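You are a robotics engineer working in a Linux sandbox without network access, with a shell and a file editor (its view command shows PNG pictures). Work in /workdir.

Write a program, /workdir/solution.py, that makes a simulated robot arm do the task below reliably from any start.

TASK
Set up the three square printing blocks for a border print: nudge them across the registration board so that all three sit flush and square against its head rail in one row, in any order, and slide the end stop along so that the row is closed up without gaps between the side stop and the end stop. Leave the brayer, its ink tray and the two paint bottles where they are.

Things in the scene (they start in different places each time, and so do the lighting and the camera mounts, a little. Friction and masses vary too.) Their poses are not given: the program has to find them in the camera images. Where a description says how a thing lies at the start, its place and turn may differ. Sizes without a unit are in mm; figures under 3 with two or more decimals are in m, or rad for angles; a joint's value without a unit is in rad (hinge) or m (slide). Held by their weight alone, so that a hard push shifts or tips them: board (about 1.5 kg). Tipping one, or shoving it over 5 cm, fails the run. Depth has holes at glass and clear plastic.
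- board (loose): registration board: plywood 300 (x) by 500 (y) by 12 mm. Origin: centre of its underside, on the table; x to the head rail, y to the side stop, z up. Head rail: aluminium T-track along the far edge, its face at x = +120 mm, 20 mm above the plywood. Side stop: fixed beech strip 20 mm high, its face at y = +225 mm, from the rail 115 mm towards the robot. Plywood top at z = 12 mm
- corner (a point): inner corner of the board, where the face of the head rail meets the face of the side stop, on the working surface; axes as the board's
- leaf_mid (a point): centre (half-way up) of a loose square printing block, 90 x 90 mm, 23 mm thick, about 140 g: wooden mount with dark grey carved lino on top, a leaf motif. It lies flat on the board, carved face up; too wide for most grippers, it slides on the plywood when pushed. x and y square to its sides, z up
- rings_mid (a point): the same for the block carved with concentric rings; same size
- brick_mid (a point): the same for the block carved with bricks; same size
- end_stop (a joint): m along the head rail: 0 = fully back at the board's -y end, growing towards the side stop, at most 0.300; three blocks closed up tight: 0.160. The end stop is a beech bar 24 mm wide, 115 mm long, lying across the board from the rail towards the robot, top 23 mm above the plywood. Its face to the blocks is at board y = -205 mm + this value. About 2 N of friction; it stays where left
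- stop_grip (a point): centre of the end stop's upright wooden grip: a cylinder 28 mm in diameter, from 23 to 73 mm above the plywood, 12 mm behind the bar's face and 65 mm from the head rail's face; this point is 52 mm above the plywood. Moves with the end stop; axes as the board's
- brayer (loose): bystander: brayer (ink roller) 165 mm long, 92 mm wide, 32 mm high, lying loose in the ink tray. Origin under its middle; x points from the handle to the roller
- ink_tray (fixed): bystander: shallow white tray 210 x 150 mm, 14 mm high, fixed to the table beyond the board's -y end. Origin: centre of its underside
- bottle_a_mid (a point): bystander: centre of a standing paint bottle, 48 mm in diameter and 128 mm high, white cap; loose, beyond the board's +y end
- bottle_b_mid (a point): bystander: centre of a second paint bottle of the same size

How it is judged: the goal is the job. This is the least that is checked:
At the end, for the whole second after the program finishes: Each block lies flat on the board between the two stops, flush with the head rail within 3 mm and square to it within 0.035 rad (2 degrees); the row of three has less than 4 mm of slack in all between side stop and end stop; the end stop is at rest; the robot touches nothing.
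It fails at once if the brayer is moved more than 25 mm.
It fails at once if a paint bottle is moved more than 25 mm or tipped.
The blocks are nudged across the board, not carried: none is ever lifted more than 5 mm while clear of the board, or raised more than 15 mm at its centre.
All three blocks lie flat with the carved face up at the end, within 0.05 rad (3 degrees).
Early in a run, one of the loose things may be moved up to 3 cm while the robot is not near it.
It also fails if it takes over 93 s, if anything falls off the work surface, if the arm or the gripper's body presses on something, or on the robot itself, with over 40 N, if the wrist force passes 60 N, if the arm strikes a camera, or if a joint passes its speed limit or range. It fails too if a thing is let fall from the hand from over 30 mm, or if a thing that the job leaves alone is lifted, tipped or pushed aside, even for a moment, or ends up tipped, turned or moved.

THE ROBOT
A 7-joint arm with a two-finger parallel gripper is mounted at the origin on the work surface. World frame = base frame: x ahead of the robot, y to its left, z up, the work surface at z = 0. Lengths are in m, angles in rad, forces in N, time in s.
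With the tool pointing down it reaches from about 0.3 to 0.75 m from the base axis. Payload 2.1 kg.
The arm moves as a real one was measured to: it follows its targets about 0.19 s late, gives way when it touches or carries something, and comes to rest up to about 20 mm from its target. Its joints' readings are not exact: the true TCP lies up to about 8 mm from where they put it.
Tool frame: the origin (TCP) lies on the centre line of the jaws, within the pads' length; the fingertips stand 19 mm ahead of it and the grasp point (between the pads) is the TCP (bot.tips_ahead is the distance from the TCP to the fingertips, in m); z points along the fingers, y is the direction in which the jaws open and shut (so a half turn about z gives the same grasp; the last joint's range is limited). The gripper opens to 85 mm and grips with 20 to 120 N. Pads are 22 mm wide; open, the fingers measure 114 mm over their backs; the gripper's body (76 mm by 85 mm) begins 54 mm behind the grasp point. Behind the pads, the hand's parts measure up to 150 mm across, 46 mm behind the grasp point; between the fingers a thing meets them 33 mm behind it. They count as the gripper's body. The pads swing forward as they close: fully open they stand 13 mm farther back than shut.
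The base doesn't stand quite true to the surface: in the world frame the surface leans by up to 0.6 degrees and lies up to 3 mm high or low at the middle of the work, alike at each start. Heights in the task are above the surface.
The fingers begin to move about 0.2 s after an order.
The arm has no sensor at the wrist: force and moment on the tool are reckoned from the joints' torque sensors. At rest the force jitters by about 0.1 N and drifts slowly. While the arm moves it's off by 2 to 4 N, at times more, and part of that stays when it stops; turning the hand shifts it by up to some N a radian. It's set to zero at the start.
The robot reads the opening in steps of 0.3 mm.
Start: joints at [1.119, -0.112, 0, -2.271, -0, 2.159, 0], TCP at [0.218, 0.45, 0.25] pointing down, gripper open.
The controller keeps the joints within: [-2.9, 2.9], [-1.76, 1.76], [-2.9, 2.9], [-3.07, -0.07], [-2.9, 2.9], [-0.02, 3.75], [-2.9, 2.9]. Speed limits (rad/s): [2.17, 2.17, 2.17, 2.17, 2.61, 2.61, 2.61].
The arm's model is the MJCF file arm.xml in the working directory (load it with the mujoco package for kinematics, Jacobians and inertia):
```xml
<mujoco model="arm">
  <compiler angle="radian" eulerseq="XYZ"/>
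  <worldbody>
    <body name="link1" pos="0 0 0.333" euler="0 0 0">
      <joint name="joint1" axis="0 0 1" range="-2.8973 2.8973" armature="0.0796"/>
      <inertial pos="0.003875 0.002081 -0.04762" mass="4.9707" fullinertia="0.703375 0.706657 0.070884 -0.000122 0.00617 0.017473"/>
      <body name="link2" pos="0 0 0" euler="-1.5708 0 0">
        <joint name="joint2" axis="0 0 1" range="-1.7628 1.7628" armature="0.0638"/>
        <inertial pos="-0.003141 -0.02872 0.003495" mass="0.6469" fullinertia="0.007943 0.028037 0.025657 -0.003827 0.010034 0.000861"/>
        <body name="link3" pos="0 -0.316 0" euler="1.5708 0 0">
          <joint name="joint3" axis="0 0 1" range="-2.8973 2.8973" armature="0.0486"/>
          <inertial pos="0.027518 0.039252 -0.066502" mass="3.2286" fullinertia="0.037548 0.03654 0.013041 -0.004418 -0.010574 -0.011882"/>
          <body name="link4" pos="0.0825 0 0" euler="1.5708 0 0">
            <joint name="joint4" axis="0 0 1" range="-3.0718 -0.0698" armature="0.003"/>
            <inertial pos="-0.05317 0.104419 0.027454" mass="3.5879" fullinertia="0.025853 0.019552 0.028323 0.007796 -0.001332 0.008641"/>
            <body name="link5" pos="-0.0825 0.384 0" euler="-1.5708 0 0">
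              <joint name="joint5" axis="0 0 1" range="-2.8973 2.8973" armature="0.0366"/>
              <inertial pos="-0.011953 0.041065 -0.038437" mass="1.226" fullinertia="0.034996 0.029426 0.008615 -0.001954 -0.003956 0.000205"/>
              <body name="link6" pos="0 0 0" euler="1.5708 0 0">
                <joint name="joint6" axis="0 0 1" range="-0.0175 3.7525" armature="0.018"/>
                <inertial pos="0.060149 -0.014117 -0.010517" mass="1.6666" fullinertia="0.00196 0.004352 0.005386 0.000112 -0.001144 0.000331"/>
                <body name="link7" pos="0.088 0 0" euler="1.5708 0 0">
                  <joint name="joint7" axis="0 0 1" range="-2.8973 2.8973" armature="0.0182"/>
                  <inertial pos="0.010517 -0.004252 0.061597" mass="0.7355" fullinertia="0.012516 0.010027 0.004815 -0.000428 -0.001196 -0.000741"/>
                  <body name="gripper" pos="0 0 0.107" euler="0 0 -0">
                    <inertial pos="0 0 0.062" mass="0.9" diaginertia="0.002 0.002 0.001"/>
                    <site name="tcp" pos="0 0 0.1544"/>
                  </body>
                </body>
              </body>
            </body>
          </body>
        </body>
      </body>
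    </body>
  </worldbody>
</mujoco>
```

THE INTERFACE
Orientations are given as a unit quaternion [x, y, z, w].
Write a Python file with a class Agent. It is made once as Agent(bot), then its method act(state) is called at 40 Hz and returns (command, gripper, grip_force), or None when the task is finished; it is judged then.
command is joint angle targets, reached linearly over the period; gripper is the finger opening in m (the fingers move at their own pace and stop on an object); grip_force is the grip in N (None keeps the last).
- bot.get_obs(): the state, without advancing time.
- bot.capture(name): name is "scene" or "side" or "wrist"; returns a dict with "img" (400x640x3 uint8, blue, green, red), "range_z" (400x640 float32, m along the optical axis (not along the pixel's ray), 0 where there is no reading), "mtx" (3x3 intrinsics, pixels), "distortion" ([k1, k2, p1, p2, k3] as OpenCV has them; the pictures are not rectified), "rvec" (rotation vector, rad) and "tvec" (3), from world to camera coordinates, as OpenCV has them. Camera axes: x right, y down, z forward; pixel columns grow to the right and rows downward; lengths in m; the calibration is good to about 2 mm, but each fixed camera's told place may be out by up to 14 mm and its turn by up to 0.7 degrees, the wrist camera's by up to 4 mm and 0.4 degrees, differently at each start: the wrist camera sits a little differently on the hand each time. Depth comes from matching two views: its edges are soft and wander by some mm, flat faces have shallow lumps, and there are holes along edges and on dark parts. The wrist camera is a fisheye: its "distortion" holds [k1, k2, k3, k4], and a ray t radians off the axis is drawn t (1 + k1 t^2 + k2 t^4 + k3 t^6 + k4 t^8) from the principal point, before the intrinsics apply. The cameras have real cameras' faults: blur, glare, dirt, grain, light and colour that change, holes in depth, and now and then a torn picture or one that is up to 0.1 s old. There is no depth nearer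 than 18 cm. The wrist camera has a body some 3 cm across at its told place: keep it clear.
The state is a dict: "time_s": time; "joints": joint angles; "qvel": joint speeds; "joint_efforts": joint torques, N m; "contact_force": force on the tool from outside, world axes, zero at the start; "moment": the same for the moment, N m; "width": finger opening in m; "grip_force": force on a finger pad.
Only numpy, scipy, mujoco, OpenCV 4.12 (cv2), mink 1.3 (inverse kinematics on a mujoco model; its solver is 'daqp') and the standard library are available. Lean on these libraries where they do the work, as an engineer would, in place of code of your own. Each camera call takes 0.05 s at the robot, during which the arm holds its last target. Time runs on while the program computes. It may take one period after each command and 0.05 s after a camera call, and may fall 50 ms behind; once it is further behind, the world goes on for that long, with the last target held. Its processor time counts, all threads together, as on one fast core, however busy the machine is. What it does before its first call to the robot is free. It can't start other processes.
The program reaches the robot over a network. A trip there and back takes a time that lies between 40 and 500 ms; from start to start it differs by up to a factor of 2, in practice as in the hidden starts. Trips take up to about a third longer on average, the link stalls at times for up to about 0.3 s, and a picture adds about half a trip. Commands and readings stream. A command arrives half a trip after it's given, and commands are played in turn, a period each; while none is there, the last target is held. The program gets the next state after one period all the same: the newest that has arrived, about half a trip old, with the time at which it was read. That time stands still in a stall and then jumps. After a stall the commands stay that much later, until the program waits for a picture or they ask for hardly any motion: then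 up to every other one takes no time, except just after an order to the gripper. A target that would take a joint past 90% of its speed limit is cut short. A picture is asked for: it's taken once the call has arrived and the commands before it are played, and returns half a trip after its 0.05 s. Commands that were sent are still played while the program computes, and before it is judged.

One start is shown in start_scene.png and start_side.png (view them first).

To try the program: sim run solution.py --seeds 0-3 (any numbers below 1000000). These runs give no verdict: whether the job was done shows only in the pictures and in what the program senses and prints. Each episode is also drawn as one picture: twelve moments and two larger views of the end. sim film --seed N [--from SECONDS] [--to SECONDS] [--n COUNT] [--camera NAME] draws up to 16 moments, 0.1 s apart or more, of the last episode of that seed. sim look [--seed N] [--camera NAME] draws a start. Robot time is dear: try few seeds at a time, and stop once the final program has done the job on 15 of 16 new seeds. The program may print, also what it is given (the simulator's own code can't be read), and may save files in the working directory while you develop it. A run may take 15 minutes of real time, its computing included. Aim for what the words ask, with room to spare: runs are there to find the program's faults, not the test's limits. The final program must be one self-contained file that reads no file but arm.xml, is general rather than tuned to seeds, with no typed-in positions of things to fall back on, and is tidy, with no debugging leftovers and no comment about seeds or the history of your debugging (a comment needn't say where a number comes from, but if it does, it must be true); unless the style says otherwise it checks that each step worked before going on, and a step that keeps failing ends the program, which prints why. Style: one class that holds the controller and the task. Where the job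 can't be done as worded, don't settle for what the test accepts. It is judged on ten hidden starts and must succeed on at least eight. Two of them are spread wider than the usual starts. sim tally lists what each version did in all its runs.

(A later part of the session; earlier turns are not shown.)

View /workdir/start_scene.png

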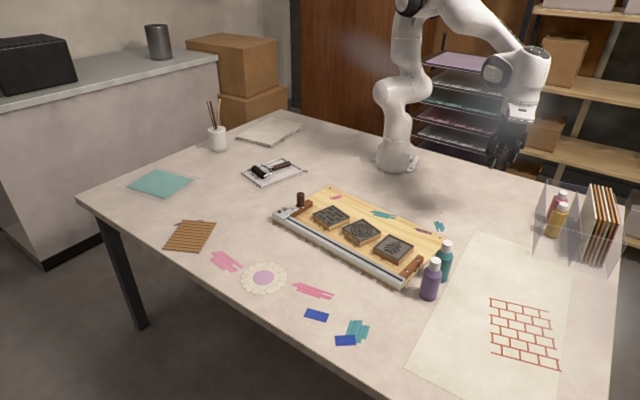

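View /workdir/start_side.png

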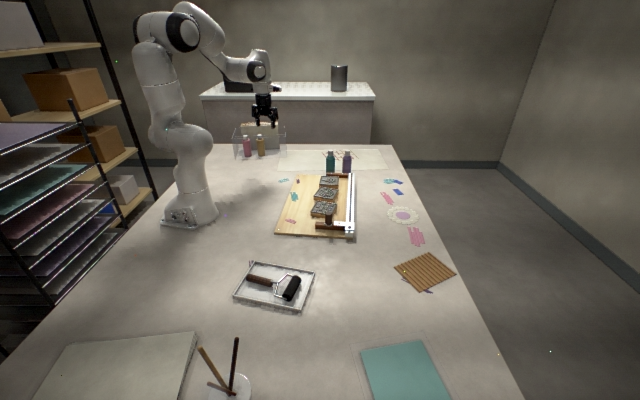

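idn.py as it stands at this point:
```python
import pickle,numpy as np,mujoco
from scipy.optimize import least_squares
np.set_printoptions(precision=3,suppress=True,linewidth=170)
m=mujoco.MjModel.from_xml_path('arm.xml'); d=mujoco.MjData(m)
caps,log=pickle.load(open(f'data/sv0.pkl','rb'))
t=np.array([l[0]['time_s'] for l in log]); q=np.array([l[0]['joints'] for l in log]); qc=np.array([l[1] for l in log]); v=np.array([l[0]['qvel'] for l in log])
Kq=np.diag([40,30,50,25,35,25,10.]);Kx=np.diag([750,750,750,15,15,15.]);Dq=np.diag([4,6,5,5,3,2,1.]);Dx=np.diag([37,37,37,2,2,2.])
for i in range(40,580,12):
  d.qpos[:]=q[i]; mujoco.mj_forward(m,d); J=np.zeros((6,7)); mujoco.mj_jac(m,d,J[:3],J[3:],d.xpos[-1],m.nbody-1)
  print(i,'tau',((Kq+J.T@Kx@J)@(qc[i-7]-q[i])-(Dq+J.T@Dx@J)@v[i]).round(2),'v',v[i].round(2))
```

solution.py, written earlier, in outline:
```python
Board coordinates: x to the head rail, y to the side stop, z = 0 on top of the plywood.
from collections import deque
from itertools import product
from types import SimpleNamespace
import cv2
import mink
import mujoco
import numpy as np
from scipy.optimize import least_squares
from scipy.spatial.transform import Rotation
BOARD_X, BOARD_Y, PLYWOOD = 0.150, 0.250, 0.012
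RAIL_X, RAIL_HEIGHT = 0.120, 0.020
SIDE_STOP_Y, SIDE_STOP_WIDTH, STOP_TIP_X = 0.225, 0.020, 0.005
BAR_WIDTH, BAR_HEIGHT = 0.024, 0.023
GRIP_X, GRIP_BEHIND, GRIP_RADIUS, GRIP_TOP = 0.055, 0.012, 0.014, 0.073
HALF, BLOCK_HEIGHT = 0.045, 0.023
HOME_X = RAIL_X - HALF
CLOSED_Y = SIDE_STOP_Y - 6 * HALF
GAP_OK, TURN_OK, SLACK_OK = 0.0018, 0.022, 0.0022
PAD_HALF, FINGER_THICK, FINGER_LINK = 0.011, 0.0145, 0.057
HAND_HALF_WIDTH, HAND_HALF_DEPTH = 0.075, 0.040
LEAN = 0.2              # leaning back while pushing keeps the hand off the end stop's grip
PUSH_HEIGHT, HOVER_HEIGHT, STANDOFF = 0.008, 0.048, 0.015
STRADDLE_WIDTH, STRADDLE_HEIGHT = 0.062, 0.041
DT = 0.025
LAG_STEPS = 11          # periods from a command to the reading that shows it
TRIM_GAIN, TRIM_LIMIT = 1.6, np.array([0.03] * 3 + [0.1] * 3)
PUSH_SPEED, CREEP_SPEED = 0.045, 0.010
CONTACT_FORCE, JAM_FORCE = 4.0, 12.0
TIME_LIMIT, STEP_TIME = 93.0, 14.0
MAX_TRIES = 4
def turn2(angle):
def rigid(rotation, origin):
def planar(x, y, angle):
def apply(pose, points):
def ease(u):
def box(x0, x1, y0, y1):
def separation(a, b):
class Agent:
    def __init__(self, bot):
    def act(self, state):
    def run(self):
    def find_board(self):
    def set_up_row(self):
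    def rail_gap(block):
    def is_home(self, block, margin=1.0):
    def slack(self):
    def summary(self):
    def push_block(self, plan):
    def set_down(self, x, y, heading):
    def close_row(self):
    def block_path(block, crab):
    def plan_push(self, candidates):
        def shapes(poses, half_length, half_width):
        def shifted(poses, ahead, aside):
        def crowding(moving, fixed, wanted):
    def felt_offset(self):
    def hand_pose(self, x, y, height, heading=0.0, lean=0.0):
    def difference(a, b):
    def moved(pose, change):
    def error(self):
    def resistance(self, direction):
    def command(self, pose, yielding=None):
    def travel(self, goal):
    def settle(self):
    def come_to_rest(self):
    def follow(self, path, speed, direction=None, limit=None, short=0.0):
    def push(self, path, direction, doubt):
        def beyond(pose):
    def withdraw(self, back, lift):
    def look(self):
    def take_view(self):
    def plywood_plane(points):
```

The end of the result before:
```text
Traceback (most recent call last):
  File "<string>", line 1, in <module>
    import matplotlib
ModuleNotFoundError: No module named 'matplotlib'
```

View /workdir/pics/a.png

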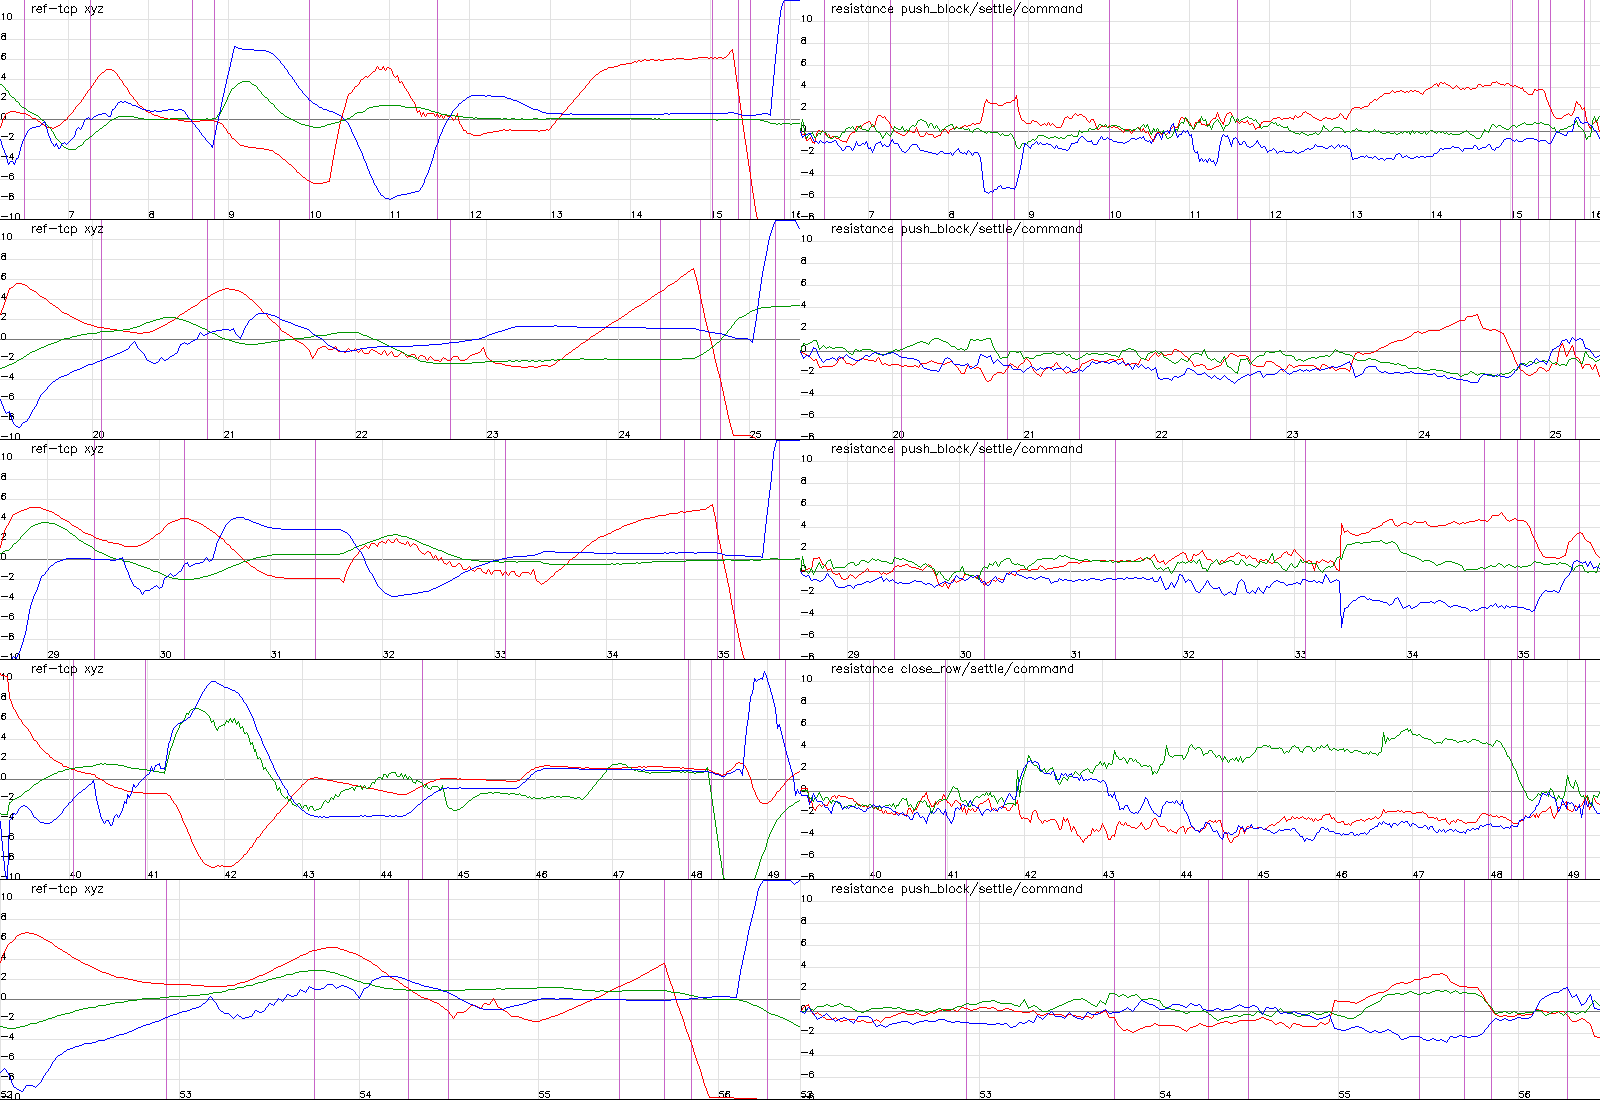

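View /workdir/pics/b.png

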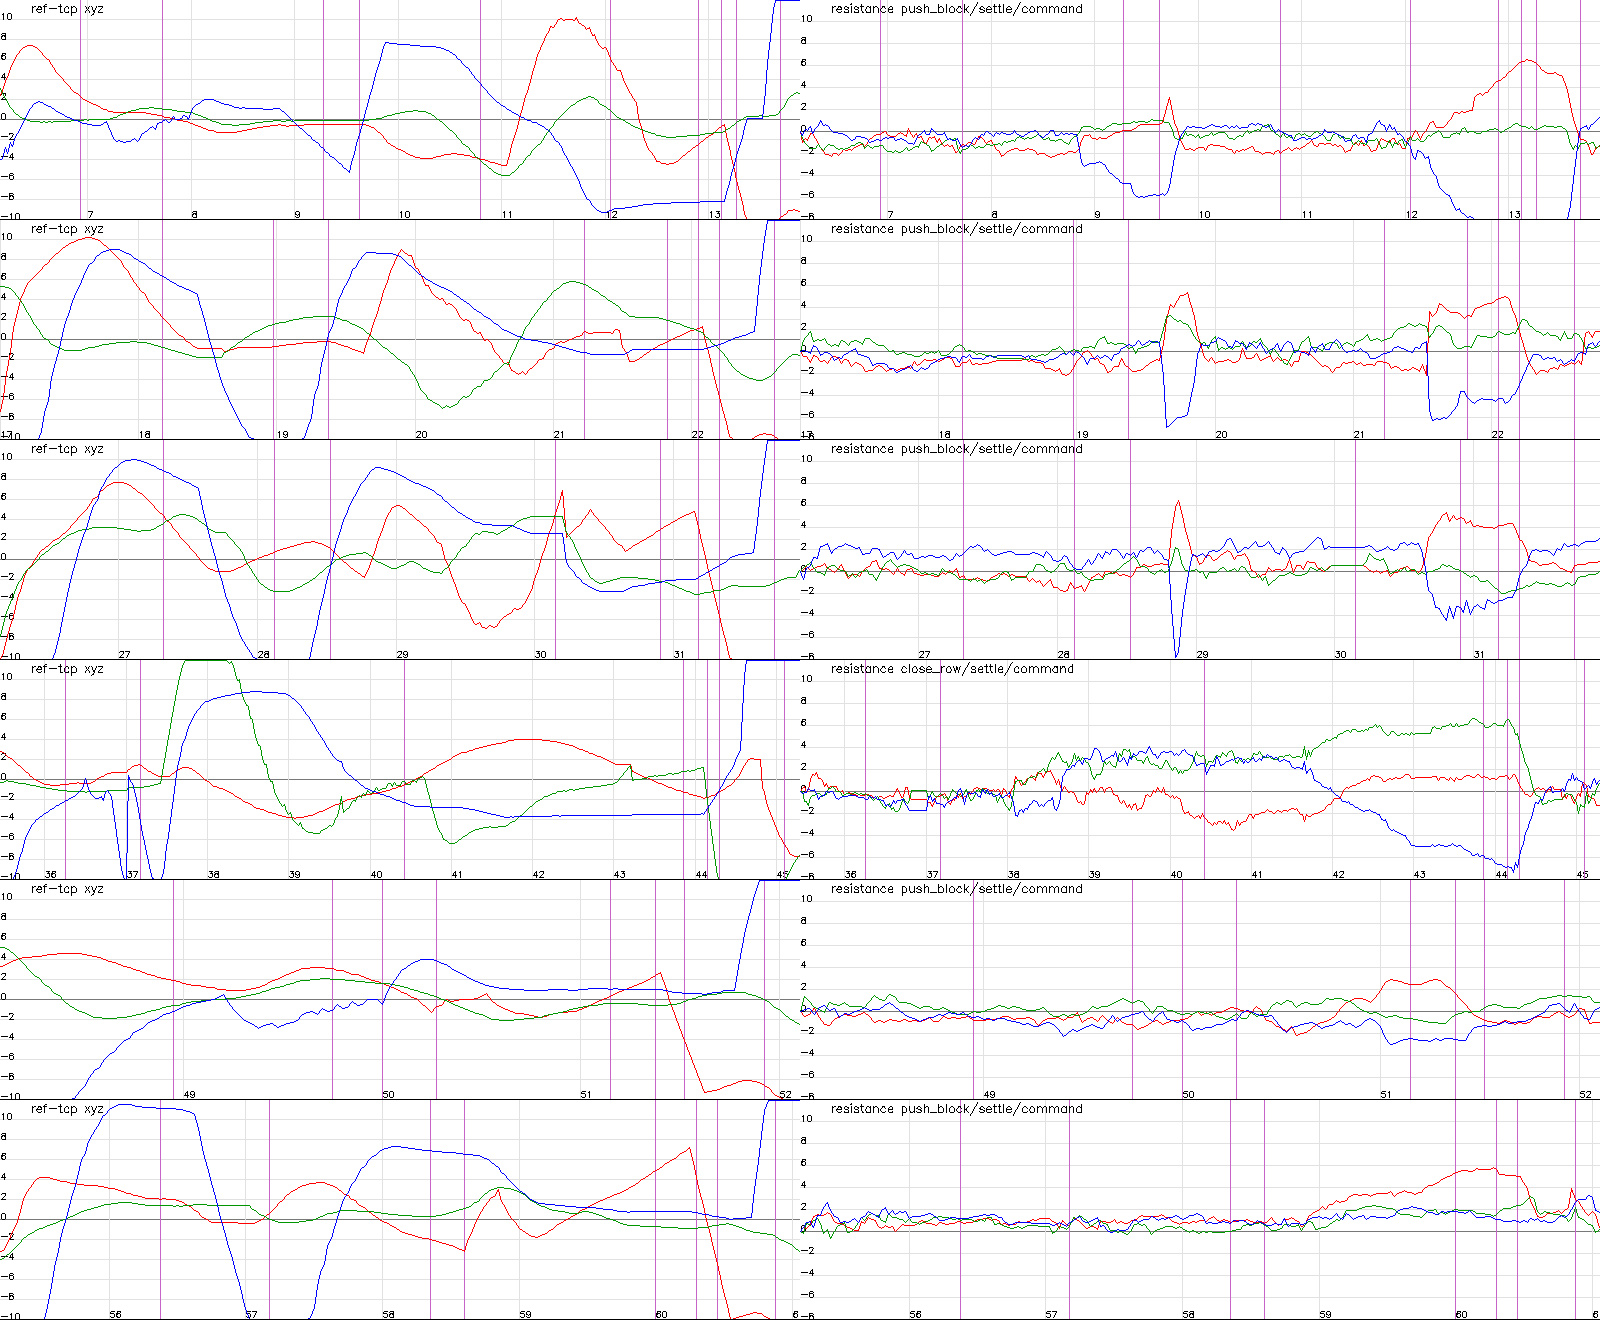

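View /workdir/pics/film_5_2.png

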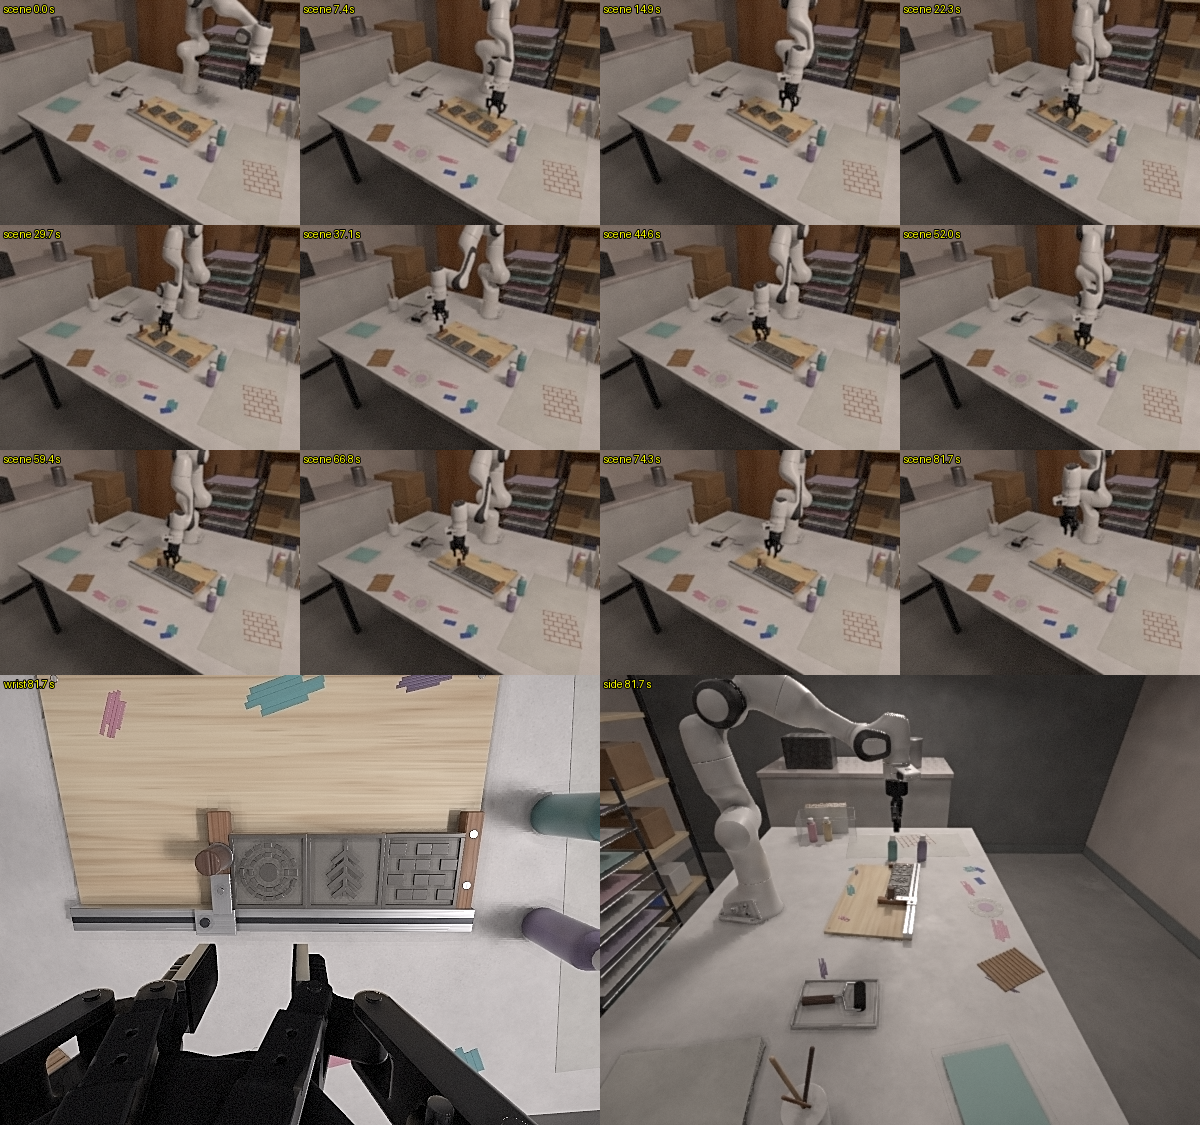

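```bash
cd /workdir; cat > idn.py <<'E'
import pickle,numpy as np,mujoco,glob
from scipy.signal import savgol_filter
from scipy.optimize import least_squares
np.set_printoptions(precision=3,suppress=True,linewidth=170)
m=mujoco.MjModel.from_xml_path('arm.xml'); d=mujoco.MjData(m)
S=[]
for f in ['data/sv0.pkl','data/sv1.pkl']+sorted(glob.glob('data/r*.pkl')):
    x=pickle.load(open(f,'rb')); log=x[1]
    if 'sv' in f: st=[l[0] for l in log]; qc=np.array([l[1] for l in log]); ph=['travel']*len(log)
    else: st=[l['st'] for l in log]; qc=np.array([l['q'] for l in log]); ph=[l['ph'] for l in log]
    t=np.array([s['time_s'] for s in st]); q=np.array([s['joints'] for s in st]); v=np.array([s['qvel'] for s in st]); F=np.array([s['contact_force'] for s in st])
    vs=savgol_filter(v,7,2,axis=0); a=savgol_filter(v,9,2,deriv=1,delta=.025,axis=0)
    dt=np.diff(t,prepend=0); bad=np.convolve((dt>.04)|(dt<.01),np.ones(41),'same')>0
    for i in range(20,len(t)-10):
        if bad[i] or np.abs(vs[i]).max()>.45: continue
        if 'push/' in ph[i] or 'withdraw' in ph[i]:
            if not ('follow' in ph[i] and 'push_block' in ph[i] and 'withdraw' not in ph[i]): continue
        d.qpos[:]=q[i]; d.qvel[:]=0; mujoco.mj_forward(m,d); g=d.qfrc_bias.copy()
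        J=np.zeros((6,7)); mujoco.mj_jacBody(m,d,J[:3],J[3:],m.nbody-1)
        Jt=np.zeros((6,7)); mujoco.mj_jacSite(m,d,Jt[:3],Jt[3:],0)
        Ma=np.zeros(7); mujoco.mj_mulM(m,d,Ma,a[i])
        S.append((qc[i-12:i+1][::-1]-q[i],vs[i],J,Jt,g,Ma))
E,V,J,Jt,G,MA=[np.array(x) for x in zip(*S)]; print(len(E))
mask=np.abs(V)>.015; print(mask.sum(0))
for name,JJ in (('flange',J),('tcp',Jt)):
 A=np.einsum('nki,nkj->nij',JJ[:,:3],JJ[:,:3]); B=np.einsum('nki,nkj->nij',JJ[:,3:],JJ[:,3:])
 for lag in (2,4,6):
  e=E[:,lag]; mv=lambda M,x:np.einsum('nij,nj->ni',M,x)
  def res(p):
    kq,dq,f,b,fl=p[:35].reshape(5,7); kx,kr,dx,dr,mg=p[35:]
    return (kq*e+kx*mv(A,e)+kr*mv(B,e)-dq*V-dx*mv(A,V)-dr*mv(B,V)-MA-(f+fl*np.abs(G))*np.sign(V)-b-mg*Jt[:,2])
  p0=np.r_[[40,30,50,25,35,25,10],[4,6,5,5,3,2,1],np.ones(7),np.zeros(14),750,15,37,2,0]
  def r(p):
    K=p[:7]+p[35]*np.einsum('nii->i',A)/len(A)+p[36]*np.einsum('nii->i',B)/len(A)
    return np.r_[(res(p)/K)[mask]*300,(p[0]-40),p[28:35]*3,(p[:7]-p0[:7])*.02]
  s=least_squares(r,p0,loss='soft_l1',x_scale='jac'); R=res(s.x)
  print(name,lag,s.cost,[R[mask[:,j],j].std().round(2) for j in range(7)]); print(s.x[:35].reshape(5,7),s.x[35:])
E
python idn.py
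```

```text
2169
[ 999 1434  218 1019 1020 1412 1456]
flange 2 5162.35875463545 [np.float64(1.09), np.float64(0.52), np.float64(1.96), np.float64(0.56), np.float64(0.24), np.float64(0.1), np.float64(0.21)]
[[ 31.736  17.7   825.049  13.157   4.914   6.141   1.035]
 [  6.287   6.016 285.45    3.459   0.437   0.966   0.453]
 [  0.639   0.229  -2.588   0.169  -0.098   0.183   0.378]
 [ -0.409  -0.72    7.686   0.411   0.025   0.034   0.008]
 [ -0.      0.009  -0.016   0.013   0.11    0.086  -6.171]] [135.334  21.641  20.107   3.94    0.258]
flange 4 3805.9465550423542 [np.float64(1.06), np.float64(0.6), np.float64(1.95), np.float64(0.68), np.float64(0.22), np.float64(0.08), np.float64(0.16)]
[[ 39.72   22.262 818.424  21.329   8.124   8.872   1.644]
 [  6.369   6.643 241.664   4.996   0.836   1.026   0.483]
 [  0.793   0.225  -2.237   0.401  -0.027   0.447   0.415]
 [ -0.482  -0.575   7.568   0.229   0.025  -0.051   0.011]
 [ -0.      0.015  -0.008   0.01    0.102   0.014  -6.302]] [184.115  22.858  20.83    3.79    1.02 ]
flange 6 3034.4041658797564 [np.float64(1.12), np.float64(0.78), np.float64(2.23), np.float64(0.92), np.float64(0.31), np.float64(0.1), np.float64(0.15)]
[[ 40.838  26.106 869.483  33.644  19.738  14.017   3.711]
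 [  4.664   7.319 222.972   6.799   1.912   1.031   0.637]
 [  1.002   0.147  -2.171   0.744   0.204   0.853   0.561]
 [ -0.502  -0.401   7.879   0.03    0.019  -0.167   0.019]
 [  0.      0.025  -0.001   0.007   0.154  -0.069  -5.513]] [285.388  28.516  21.364   3.897   2.199]
tcp 2 5162.658038983318 [np.float64(1.09), np.float64(0.53), np.float64(1.55), np.float64(0.53), np.float64(0.22), np.float64(0.15), np.float64(0.2)]
[[ 39.709  23.37  686.023  13.388   4.638   6.755   1.015]
 [  8.407   7.442 228.065   3.633   0.42    1.07    0.441]
 [  0.652   0.085  -1.947   0.519  -0.103   0.43    0.366]
 [ -0.492  -0.554   6.369   0.263   0.022   0.021   0.007]
 [  0.      0.013  -0.018  -0.003   0.129   0.014  -6.004]] [104.624  20.866  12.122   3.78    0.639]
tcp 4 3909.6766183883783 [np.float64(1.01), np.float64(0.61), np.float64(1.49), np.float64(0.62), np.float64(0.21), np.float64(0.16), np.float64(0.15)]
[[ 45.767  29.196 663.503  19.572   7.52   10.26    1.597]
 [  7.854   8.066 184.877   4.674   0.766   1.276   0.468]
 [  0.779   0.072  -1.562   0.918  -0.04    0.713   0.402]
 [ -0.546  -0.397   6.098   0.056   0.019  -0.067   0.01 ]
 [ -0.      0.018  -0.008  -0.016   0.123  -0.05   -6.177]] [142.111  22.142  12.14    3.67    1.41 ]
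tcp 6 3225.9375029537714 [np.float64(1.2), np.float64(0.75), np.float64(1.66), np.float64(0.79), np.float64(0.27), np.float64(0.19), np.float64(0.16)]
[[ 65.658  36.288 688.361  27.964  15.254  15.838   3.871]
 [  7.882   8.966 163.696   5.744   1.36    1.372   0.663]
 [  1.13   -0.007  -1.445   1.464   0.072   1.109   0.581]
 [ -0.76   -0.329   6.149  -0.071   0.02   -0.143   0.02 ]
 [ -0.      0.025   0.002  -0.033   0.183  -0.106  -5.5  ]] [205.398  29.514   9.464   4.035   2.275]
```

```bash
cd /workdir; cat > fit.py <<'E'
import pickle,numpy as np,mujoco,glob
np.set_printoptions(precision=3,suppress=True,linewidth=170)
m=mujoco.MjModel.from_xml_path('arm.xml'); d=mujoco.MjData(m)
N=60; segs=[]
files=['data/sv0.pkl']+sorted(glob.glob('data/r*.pkl'))[:4]
for k,f in enumerate(files):
    x=pickle.load(open(f,'rb')); log=x[1]
    if 'sv' in f: st=[l[0] for l in log]; qc=np.array([l[1] for l in log]); ph=['travel']*len(log)
    else: st=[l['st'] for l in log]; qc=np.array([l['q'] for l in log]); ph=[l['ph'] for l in log]
    t=np.array([s['time_s'] for s in st]); q=np.array([s['joints'] for s in st]); v=np.array([s['qvel'] for s in st])
    dt=np.diff(t,prepend=0); bad=np.convolve((dt>.045)|(dt<.005),np.ones(30))[:len(t)]>0
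    con=np.array([('push/command' in p) or ('close_row/push' in p) for p in ph]); bad|=np.convolve(con,np.ones(25))[:len(t)]>0
    i=20
    while i<len(t)-N-1:
        if bad[i:i+N].any() or np.abs(v[i:i+N]).max()>1: i+=1; continue
        M=[];J=[];G=[];Jt=[]
        for n in range(N):
            d.qpos[:]=q[i+n]; d.qvel[:]=0; mujoco.mj_forward(m,d); G.append(d.qfrc_bias.copy())
            j=np.zeros((6,7)); mujoco.mj_jacBody(m,d,j[:3],j[3:],m.nbody-1); J.append(j)
            a=np.zeros((7,7))
            for c in range(7): mujoco.mj_mulM(m,d,a[c],np.eye(7)[c])
            M.append(a)
        segs.append((k,q[i:i+N],v[i],qc[i-16:i+N+2],M,J,G)); i+=N//2
run,Q,V0,QC,M,J,G=[np.array(x) for x in zip(*segs)]; print(len(run),np.bincount(run))
A=np.einsum('snki,snkj->snij',J[:,:,:3],J[:,:,:3]); B=np.einsum('snki,snkj->snij',J[:,:,3:],J[:,:,3:]); I=np.eye(7); ar=np.arange(len(run))
def sim(p):
    kq,dq,f,b,fl=p[:35].reshape(5,7); kx,kr,dx,dr,mg=p[35:40]; lag=p[40:][run]
    q=Q[:,0].copy(); v=V0.copy(); out=[q.copy()]; h=.0125; lam=np.zeros_like(q)
    for n in range(N-1):
        K=kq*I+kx*A[:,n]+kr*B[:,n]; D=dq*I+dx*A[:,n]+dr*B[:,n]; H=M[:,n]+h*D+.5*h*h*K
        fr=np.maximum(f+fl*np.abs(G[:,n]),0)*h
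        for s in (0.25,.75):
            u=16+n+s-lag; k=np.floor(u).astype(int); w=(u-k)[:,None]; c=QC[ar,k]*(1-w)+QC[ar,k+1]*w
            rhs=np.einsum('sij,sj->si',M[:,n],v)+h*(np.einsum('sij,sj->si',K,c-q)-b-mg*J[:,n,2])
            for it in range(8):
                for j in range(7):
                    r=rhs[:,j]-np.einsum('sj,sj->s',H[:,j],v)+H[:,j,j]*v[:,j]
                    v[:,j]=np.sign(r)*np.maximum(np.abs(r)-fr[:,j],0)/H[:,j,j]
            q=q+h*v
        out.append(q.copy())
    return np.stack(out,1)-Q
p0=np.r_[[40,30,50,25,35,25,10],[4,6,5,5,3,2,1],[1,1,1,1,.5,.5,.5],np.zeros(14),400,15,37,2,0,[6]*len(files)].astype(float)
sc=np.r_[p0[:21],np.ones(7),np.full(7,.03),400,15,37,2,5,[3]*len(files)]
def r(x):
    e=sim(p0+x*sc)[:,::4].ravel()*1000
    return np.r_[np.sign(e)*np.sqrt(2*2*(np.sqrt(4+e*e)-2)),x*8]
from multiprocessing import Pool
x=np.zeros(len(p0)); pool=Pool(4); r0=r(x)
for it in range(14):
    Jm=(np.array(pool.map(r,x+np.eye(len(x))*.01))-r0).T/.01
    c=[x-np.linalg.solve(Jm.T@Jm+l*np.eye(len(x)),Jm.T@r0) for l in (1,30,1e3,3e4)]; rs=pool.map(r,c); k=np.argmin([a@a for a in rs]); x=c[k]; r0=rs[k]
    print(it,r0@r0,np.abs(sim(p0+x*sc)).mean((0,1))*1000,flush=True)
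p=p0+x*sc; print(p[:35].reshape(5,7),p[35:]); np.save('fit.npy',p)
E
time OMP_NUM_THREADS=1 python fit.py
```

```text
37 [ 7 17 13]
0 42257.44218254206 [5.273 5.775 1.548 2.493 2.486 5.539 3.529]
1 26362.106616532856 [3.18  3.359 0.881 1.941 1.978 3.554 2.506]
2 24161.861746173414 [3.015 2.728 0.384 1.845 1.87  3.47  2.527]
3 23911.409116958363 [2.957 2.693 0.225 1.817 1.841 3.424 2.546]
4 23898.744495452433 [2.956 2.683 0.216 1.816 1.841 3.421 2.546]
5 23896.48826308997 [2.955 2.68  0.211 1.815 1.839 3.42  2.547]
6 23895.911516575812 [2.955 2.679 0.208 1.815 1.837 3.418 2.548]
7 23895.77801799504 [2.955 2.679 0.206 1.815 1.836 3.418 2.548]
8 23895.934813773296 [2.954 2.679 0.205 1.814 1.834 3.417 2.549]
9 23896.370384808586 [2.954 2.68  0.204 1.814 1.833 3.416 2.55 ]
10 23896.991838159047 [2.954 2.68  0.204 1.813 1.832 3.415 2.55 ]
11 23897.76354961426 [2.954 2.681 0.204 1.813 1.831 3.414 2.551]
12 23898.659601154322 [2.954 2.681 0.203 1.812 1.83  3.414 2.552]
13 23899.65669270972 [2.953 2.681 0.203 1.812 1.83  3.413 2.552]
[[36.693 31.439 46.306 24.308 42.252 30.471 11.484]
 [ 5.064  6.627  5.543  5.302  3.395  2.362  1.112]
 [ 0.989  0.93   0.906  0.777  0.939  0.888  0.619]
 [-0.431 -0.239  0.308 -0.355 -0.05  -0.386  0.021]
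 [ 0.     0.013 -0.     0.011  0.001  0.003  0.   ]] [468.188  17.833  41.342   2.282   3.841   6.451   7.514   7.269]

real	0m42.300s
user	2m20.682s
sys	0m0.396s
```

```bash
cd /workdir; cat > e.py <<'E'
import pickle,numpy as np,cv2,sys
from solution import *
np.set_printoptions(precision=1,suppress=True,linewidth=200)
class B:
    tips_ahead=.019
    def capture(s,n): return s.c
rows=[]
for f,ids in (('data/r2170110.pkl',(0,3,5)),('data/r2170595.pkl',(2,4,7,8))):
  caps,log,meas=pickle.load(open(f,'rb')); b=B(); a=Agent(b)
  for i,(ci,g,ok,bd,bl,sy) in enumerate(meas):
    b.c=caps[ci]; v=a.take_view()
    p,n=a.find_edges(v,bd,(.15,-.24),(.15,.24),.02,-.012)
    print(i,np.array([np.mean(p[np.abs(p[:,1]-y)<.01,0]-.15)*1000 for y in np.arange(-.23,.24,.02)]))
    if i in ids:
        pose=v.to_camera@bd; cell=.0006
        H=np.c_[cell*pose[:3,1],cell*pose[:3,0],apply(pose,np.r_[-.01,-.15,.023])]
        mp=cv2.fisheye.initUndistortRectifyMap(v.matrix,v.distortion,np.eye(3),np.linalg.inv(H),(700,290),cv2.CV_32FC1)
        im=cv2.remap(b.c['img'],*mp,cv2.INTER_CUBIC); h=cv2.remap(v.heights,*mp,cv2.INTER_LINEAR)
        im=np.clip(im*(230/np.percentile(im,97)),0,255).astype('u1')
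        rows.append(np.hstack([im,cv2.applyColorMap(np.nan_to_num(np.clip((h+.014)/.05*255,0,255)).astype('u1'),cv2.COLORMAP_TURBO)]))
cv2.imwrite('pics/v.png',np.vstack(rows[1:]))
E
python e.py 2>/dev/null
```

View /workdir/pics/v.png

```text
0 [ 4.5  3.9 -0.4 -1.  -2.4  nan -2.  -1.5 -2.2 -2.4 -1.7 -1.7 -1.3 -1.5 -2.1 -1.2 -1.2 -0.9 -1.6 -0.5 -1.5 -1.  -2.1 -2. ]
1 [ 4.6  3.7 -0.7 -1.1 -1.7 -0.8 -1.5 -1.3 -1.7 -2.2 -2.  -0.9 -1.  -1.6 -1.6 -1.  -0.  -0.6 -1.5  0.2 -1.3 -1.9 -0.6 -0.8]
2 [ 3.7  3.7 -1.6 -0.9 -1.3 -1.1 -1.3 -0.2 -1.4 -2.2 -0.6 -0.9 -1.3 -2.  -1.1 -1.  -1.4 -0.3  0.4 -0.7 -0.7 -1.7  0.2 -1.9]
3 [ 5.2  4.7 -1.4 -0.  -1.6 -1.7 -1.6 -0.7 -1.6 -1.7 -1.5 -1.5 -0.4 -1.1 -1.8 -0.  -0.9 -1.  -0.4 -1.6 -0.6 -1.8 -0.2 -1.7]
4 [-1.2 -0.4 -0.5 -0.8 -1.1 -1.1 -1.3  0.4  3.9  4.2 -1.7 -1.3 -1.4 -0.7 -0.4 -0.6 -1.3 -1.6 -1.6 -1.  -1.4  0.4 -1.9 -1.2]
5 [-0.9 -1.3 -1.7 -0.9 -1.3 -0.5 -1.6  2.2  nan  3.8 -1.9 -1.3 -1.1 -0.6 -1.8 -0.7 -0.7 -2.7 -1.1 -2.2 -0.5 -1.1 -0.7 -2.1]
0 [-1.1  3.6  1.7 -2.  -1.1  0.2 -0.7 -0.3 -0.4  0.2 -1.4 -1.1 -2.6 -0.9 -2.1 -1.7 -0.7 -0.5 -0.2 -0.7  0.1 -1.2 -0.6 -1.3]
1 [ 0.4  4.3  4.  -1.3 -0.4 -0.7 -1.6 -0.8 -1.2  0.3 -1.9 -0.9 -1.  -0.8 -1.  -0.4  0.9  0.   1.2 -0.7  0.  -0.4  0.2 -1.5]
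2 [ 1.2  3.6  3.2 -2.2 -1.3 -1.3 -1.2 -1.1  0.2 -0.6 -0.8 -0.7 -1.5 -1.4 -1.4  0.2 -0.8 -1.2  0.4 -0.7  0.3 -0.2 -0.3 -1.4]
3 [ 1.1  4.8  3.7 -2.3 -1.2 -0.4 -0.5 -0.7 -0.9 -0.4 -1.7 -0.4 -1.6 -0.5 -1.2 -0.9  0.  -0.5  0.1 -0.6  0.6 -0.2 -0.1 -1.5]
4 [-0.9 -1.6 -1.3 -1.3 -0.7  0.3 -0.5  nan  5.8  3.7  0.2  0.  -1.6 -2.1 -1.1 -1.2 -1.  -1.  -0.6 -0.7  0.6 -0.6  0.  -1.5]
5 [-0.4 -0.8 -2.1 -1.5 -0.2 -1.7 -0.   2.1  5.6  4.  -2.2 -0.  -0.8 -0.1 -1.8 -1.2 -0.8 -0.3  0.7 -1.  -0.1 -1.5 -0.7 -2.6]
6 [-0.7 -1.5 -1.5 -1.9 -0.8 -0.6 -0.7  2.4  4.4  2.4 -1.4 -1.1 -1.5 -1.7 -0.7 -0.5 -0.6 -0.5 -0.7 -0.5 -0.2  0.1 -2.5 -1.2]
7 [-1.5 -0.6 -1.  -1.6 -1.   0.2 -0.3  0.6  6.1  4.8 -1.  -2.3 -0.8 -1.1 -1.  -1.6  0.1 -1.3 -1.3  0.1 -1.1 -0.6 -1.2 -1.2]
8 [-1.  -1.1 -1.7 -2.1 -1.9 -0.7 -1.   2.1  4.3  5.3 -1.2 -0.6 -1.2 -1.3 -1.6 -1.9 -0.5 -0.7 -0.1 -1.3 -0.6 -2.1  0.2 -2.3]
```

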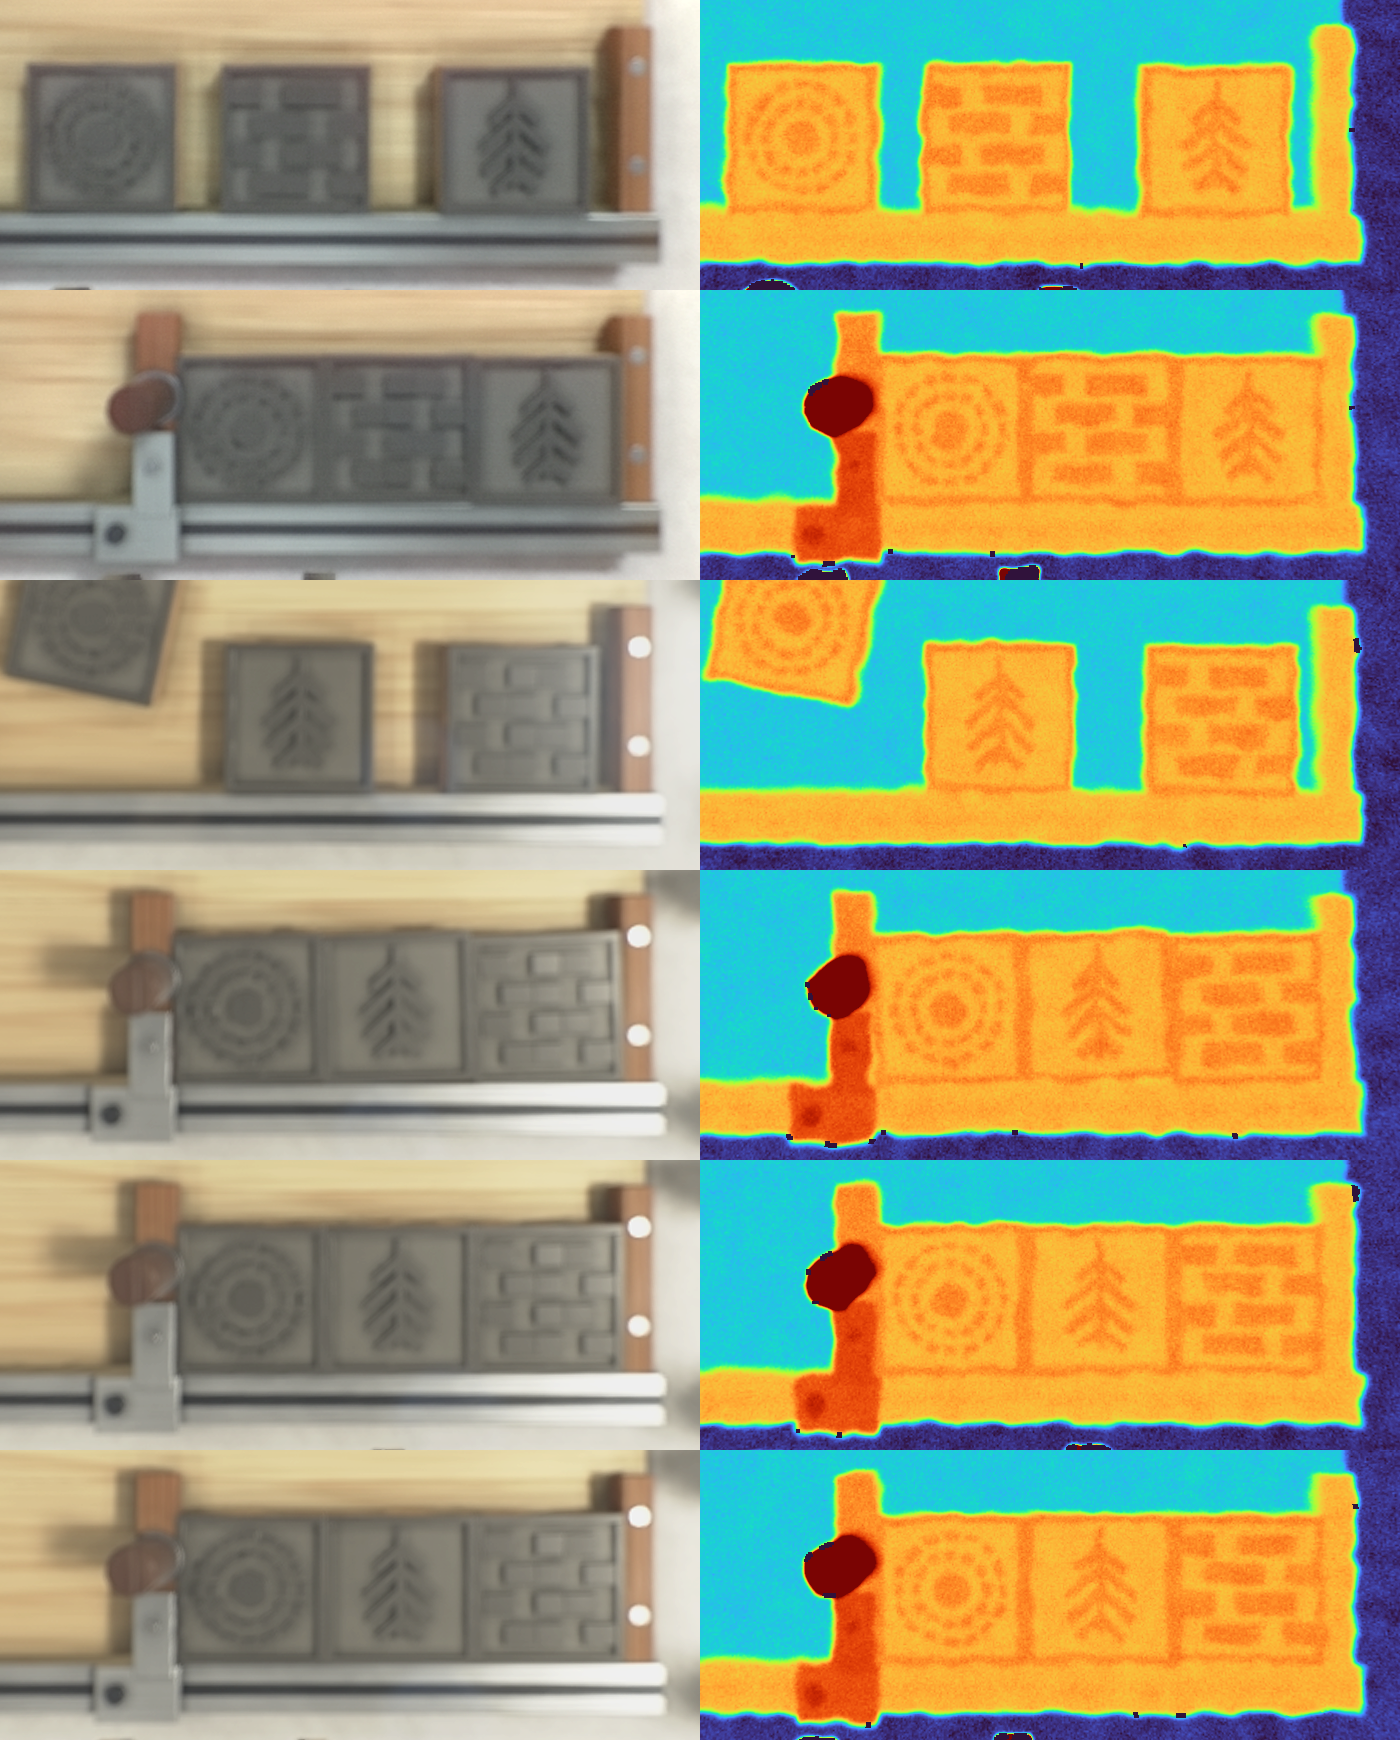

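```bash
cd /workdir; cat > e2.py <<'E'
import pickle,numpy as np,cv2,sys,glob
from solution import *
np.set_printoptions(precision=2,suppress=True,linewidth=200)
class B:
    tips_ahead=.019
    def capture(s,n): return s.c
for f in ('data/r2170110.pkl','data/r2170595.pkl'):
  caps,log,meas=pickle.load(open(f,'rb')); b=B(); a=Agent(b); out=[];bo=[]
  for i,(ci,g,ok,bd,bl,sy) in enumerate(meas[:3]):
    b.c=caps[ci]; v=a.take_view(); x,y,inset=.15,.25,.008
    edges = [((RAIL_X, SIDE_STOP_Y - inset), (RAIL_X, -y + inset), RAIL_HEIGHT, 0),
                 ((x, -y + inset), (x, y - inset), RAIL_HEIGHT, -PLYWOOD),
                 ((-x + inset, -y), (RAIL_X - inset, -y), 0, -PLYWOOD),
                 ((STOP_TIP_X - inset, y), (-x + inset, y), 0, -PLYWOOD),
                 ((STOP_TIP_X + inset, SIDE_STOP_Y), (RAIL_X - inset, SIDE_STOP_Y), RAIL_HEIGHT, 0),
                 ((.11,.245),(.01,.245),.02,-.012),((.005,.24),(.005,.23),.02,0),
                 ((.09,sy),(.01,sy),.023,0),((.01,sy-.024),(.09,sy-.024),.023,0)]
    def off(fr,e):
        p,n=a.find_edges(v,fr,*e); return np.median((p-e[0])@n)*1000 if len(p) else np.nan
    out.append([off(bd,e) for e in edges])
    for k in bl:
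        bo.append([off(bd@planar(*k),(turn2(j*np.pi/2)@(.045,-.038),turn2(j*np.pi/2)@(.045,.038),.023,0)) for j in range(4)])
    print(a.refine_board(v,bd)[1], v.heights[np.abs(v.heights+.012)<.004].mean())
    P=apply(np.linalg.inv(bd),v.points.reshape(-1,3)); P=P[(P[:,2]>.035)&(P[:,1]>.25)]; print('tall',np.sort(P[:,1])[:200:20])
  print(np.array(out)); print(np.nanmean(bo,0))
E
python e2.py 2>/dev/null
```

```text
0.9918597370166757 -0.011818561
tall [0.25 0.37 0.37 0.37 0.37 0.37 0.37 0.37 0.37 0.37]
0.992456154822866 -0.011754833
tall [0.25 0.37 0.37 0.37 0.37 0.37 0.37 0.37 0.37 0.37]
0.9928978527189389 -0.011675421
tall [0.3  0.37 0.37 0.37 0.37 0.37 0.37 0.37 0.37 0.37]
[[ 0.78 -1.49 -2.07 -2.29  1.63 -1.84  0.97  1.47 -2.28]
 [ 0.85 -1.22 -1.79 -2.16  1.36 -2.51 -0.72  0.94 -2.89]
 [ 1.04 -1.01 -1.85 -2.41  1.18 -1.61  0.62  1.27 -2.58]]
[-0.17 -0.43  0.14  0.08]
0.9953134151773727 -0.011751922
tall [0.34 0.34 0.34 0.34 0.34 0.34 0.34 0.34 0.34 0.34]
0.9962743168494992 -0.01188914
tall [0.33 0.33 0.34 0.34 0.34 0.34 0.34 0.34 0.34 0.34]
0.9956605676620092 -0.012136871
tall [0.29 0.34 0.34 0.34 0.34 0.34 0.34 0.34 0.34 0.34]
[[ 0.55 -0.66 -1.22 -2.06  0.19 -0.59  0.07  0.67 -1.47]
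 [ 0.52 -0.51 -1.09 -1.22  0.63 -1.46  0.6   0.39 -0.95]
 [ 0.45 -0.75 -1.19 -1.56  0.73 -0.67 -0.74  0.48 -2.1 ]]
[-0.26  0.1   0.02  0.18]
```

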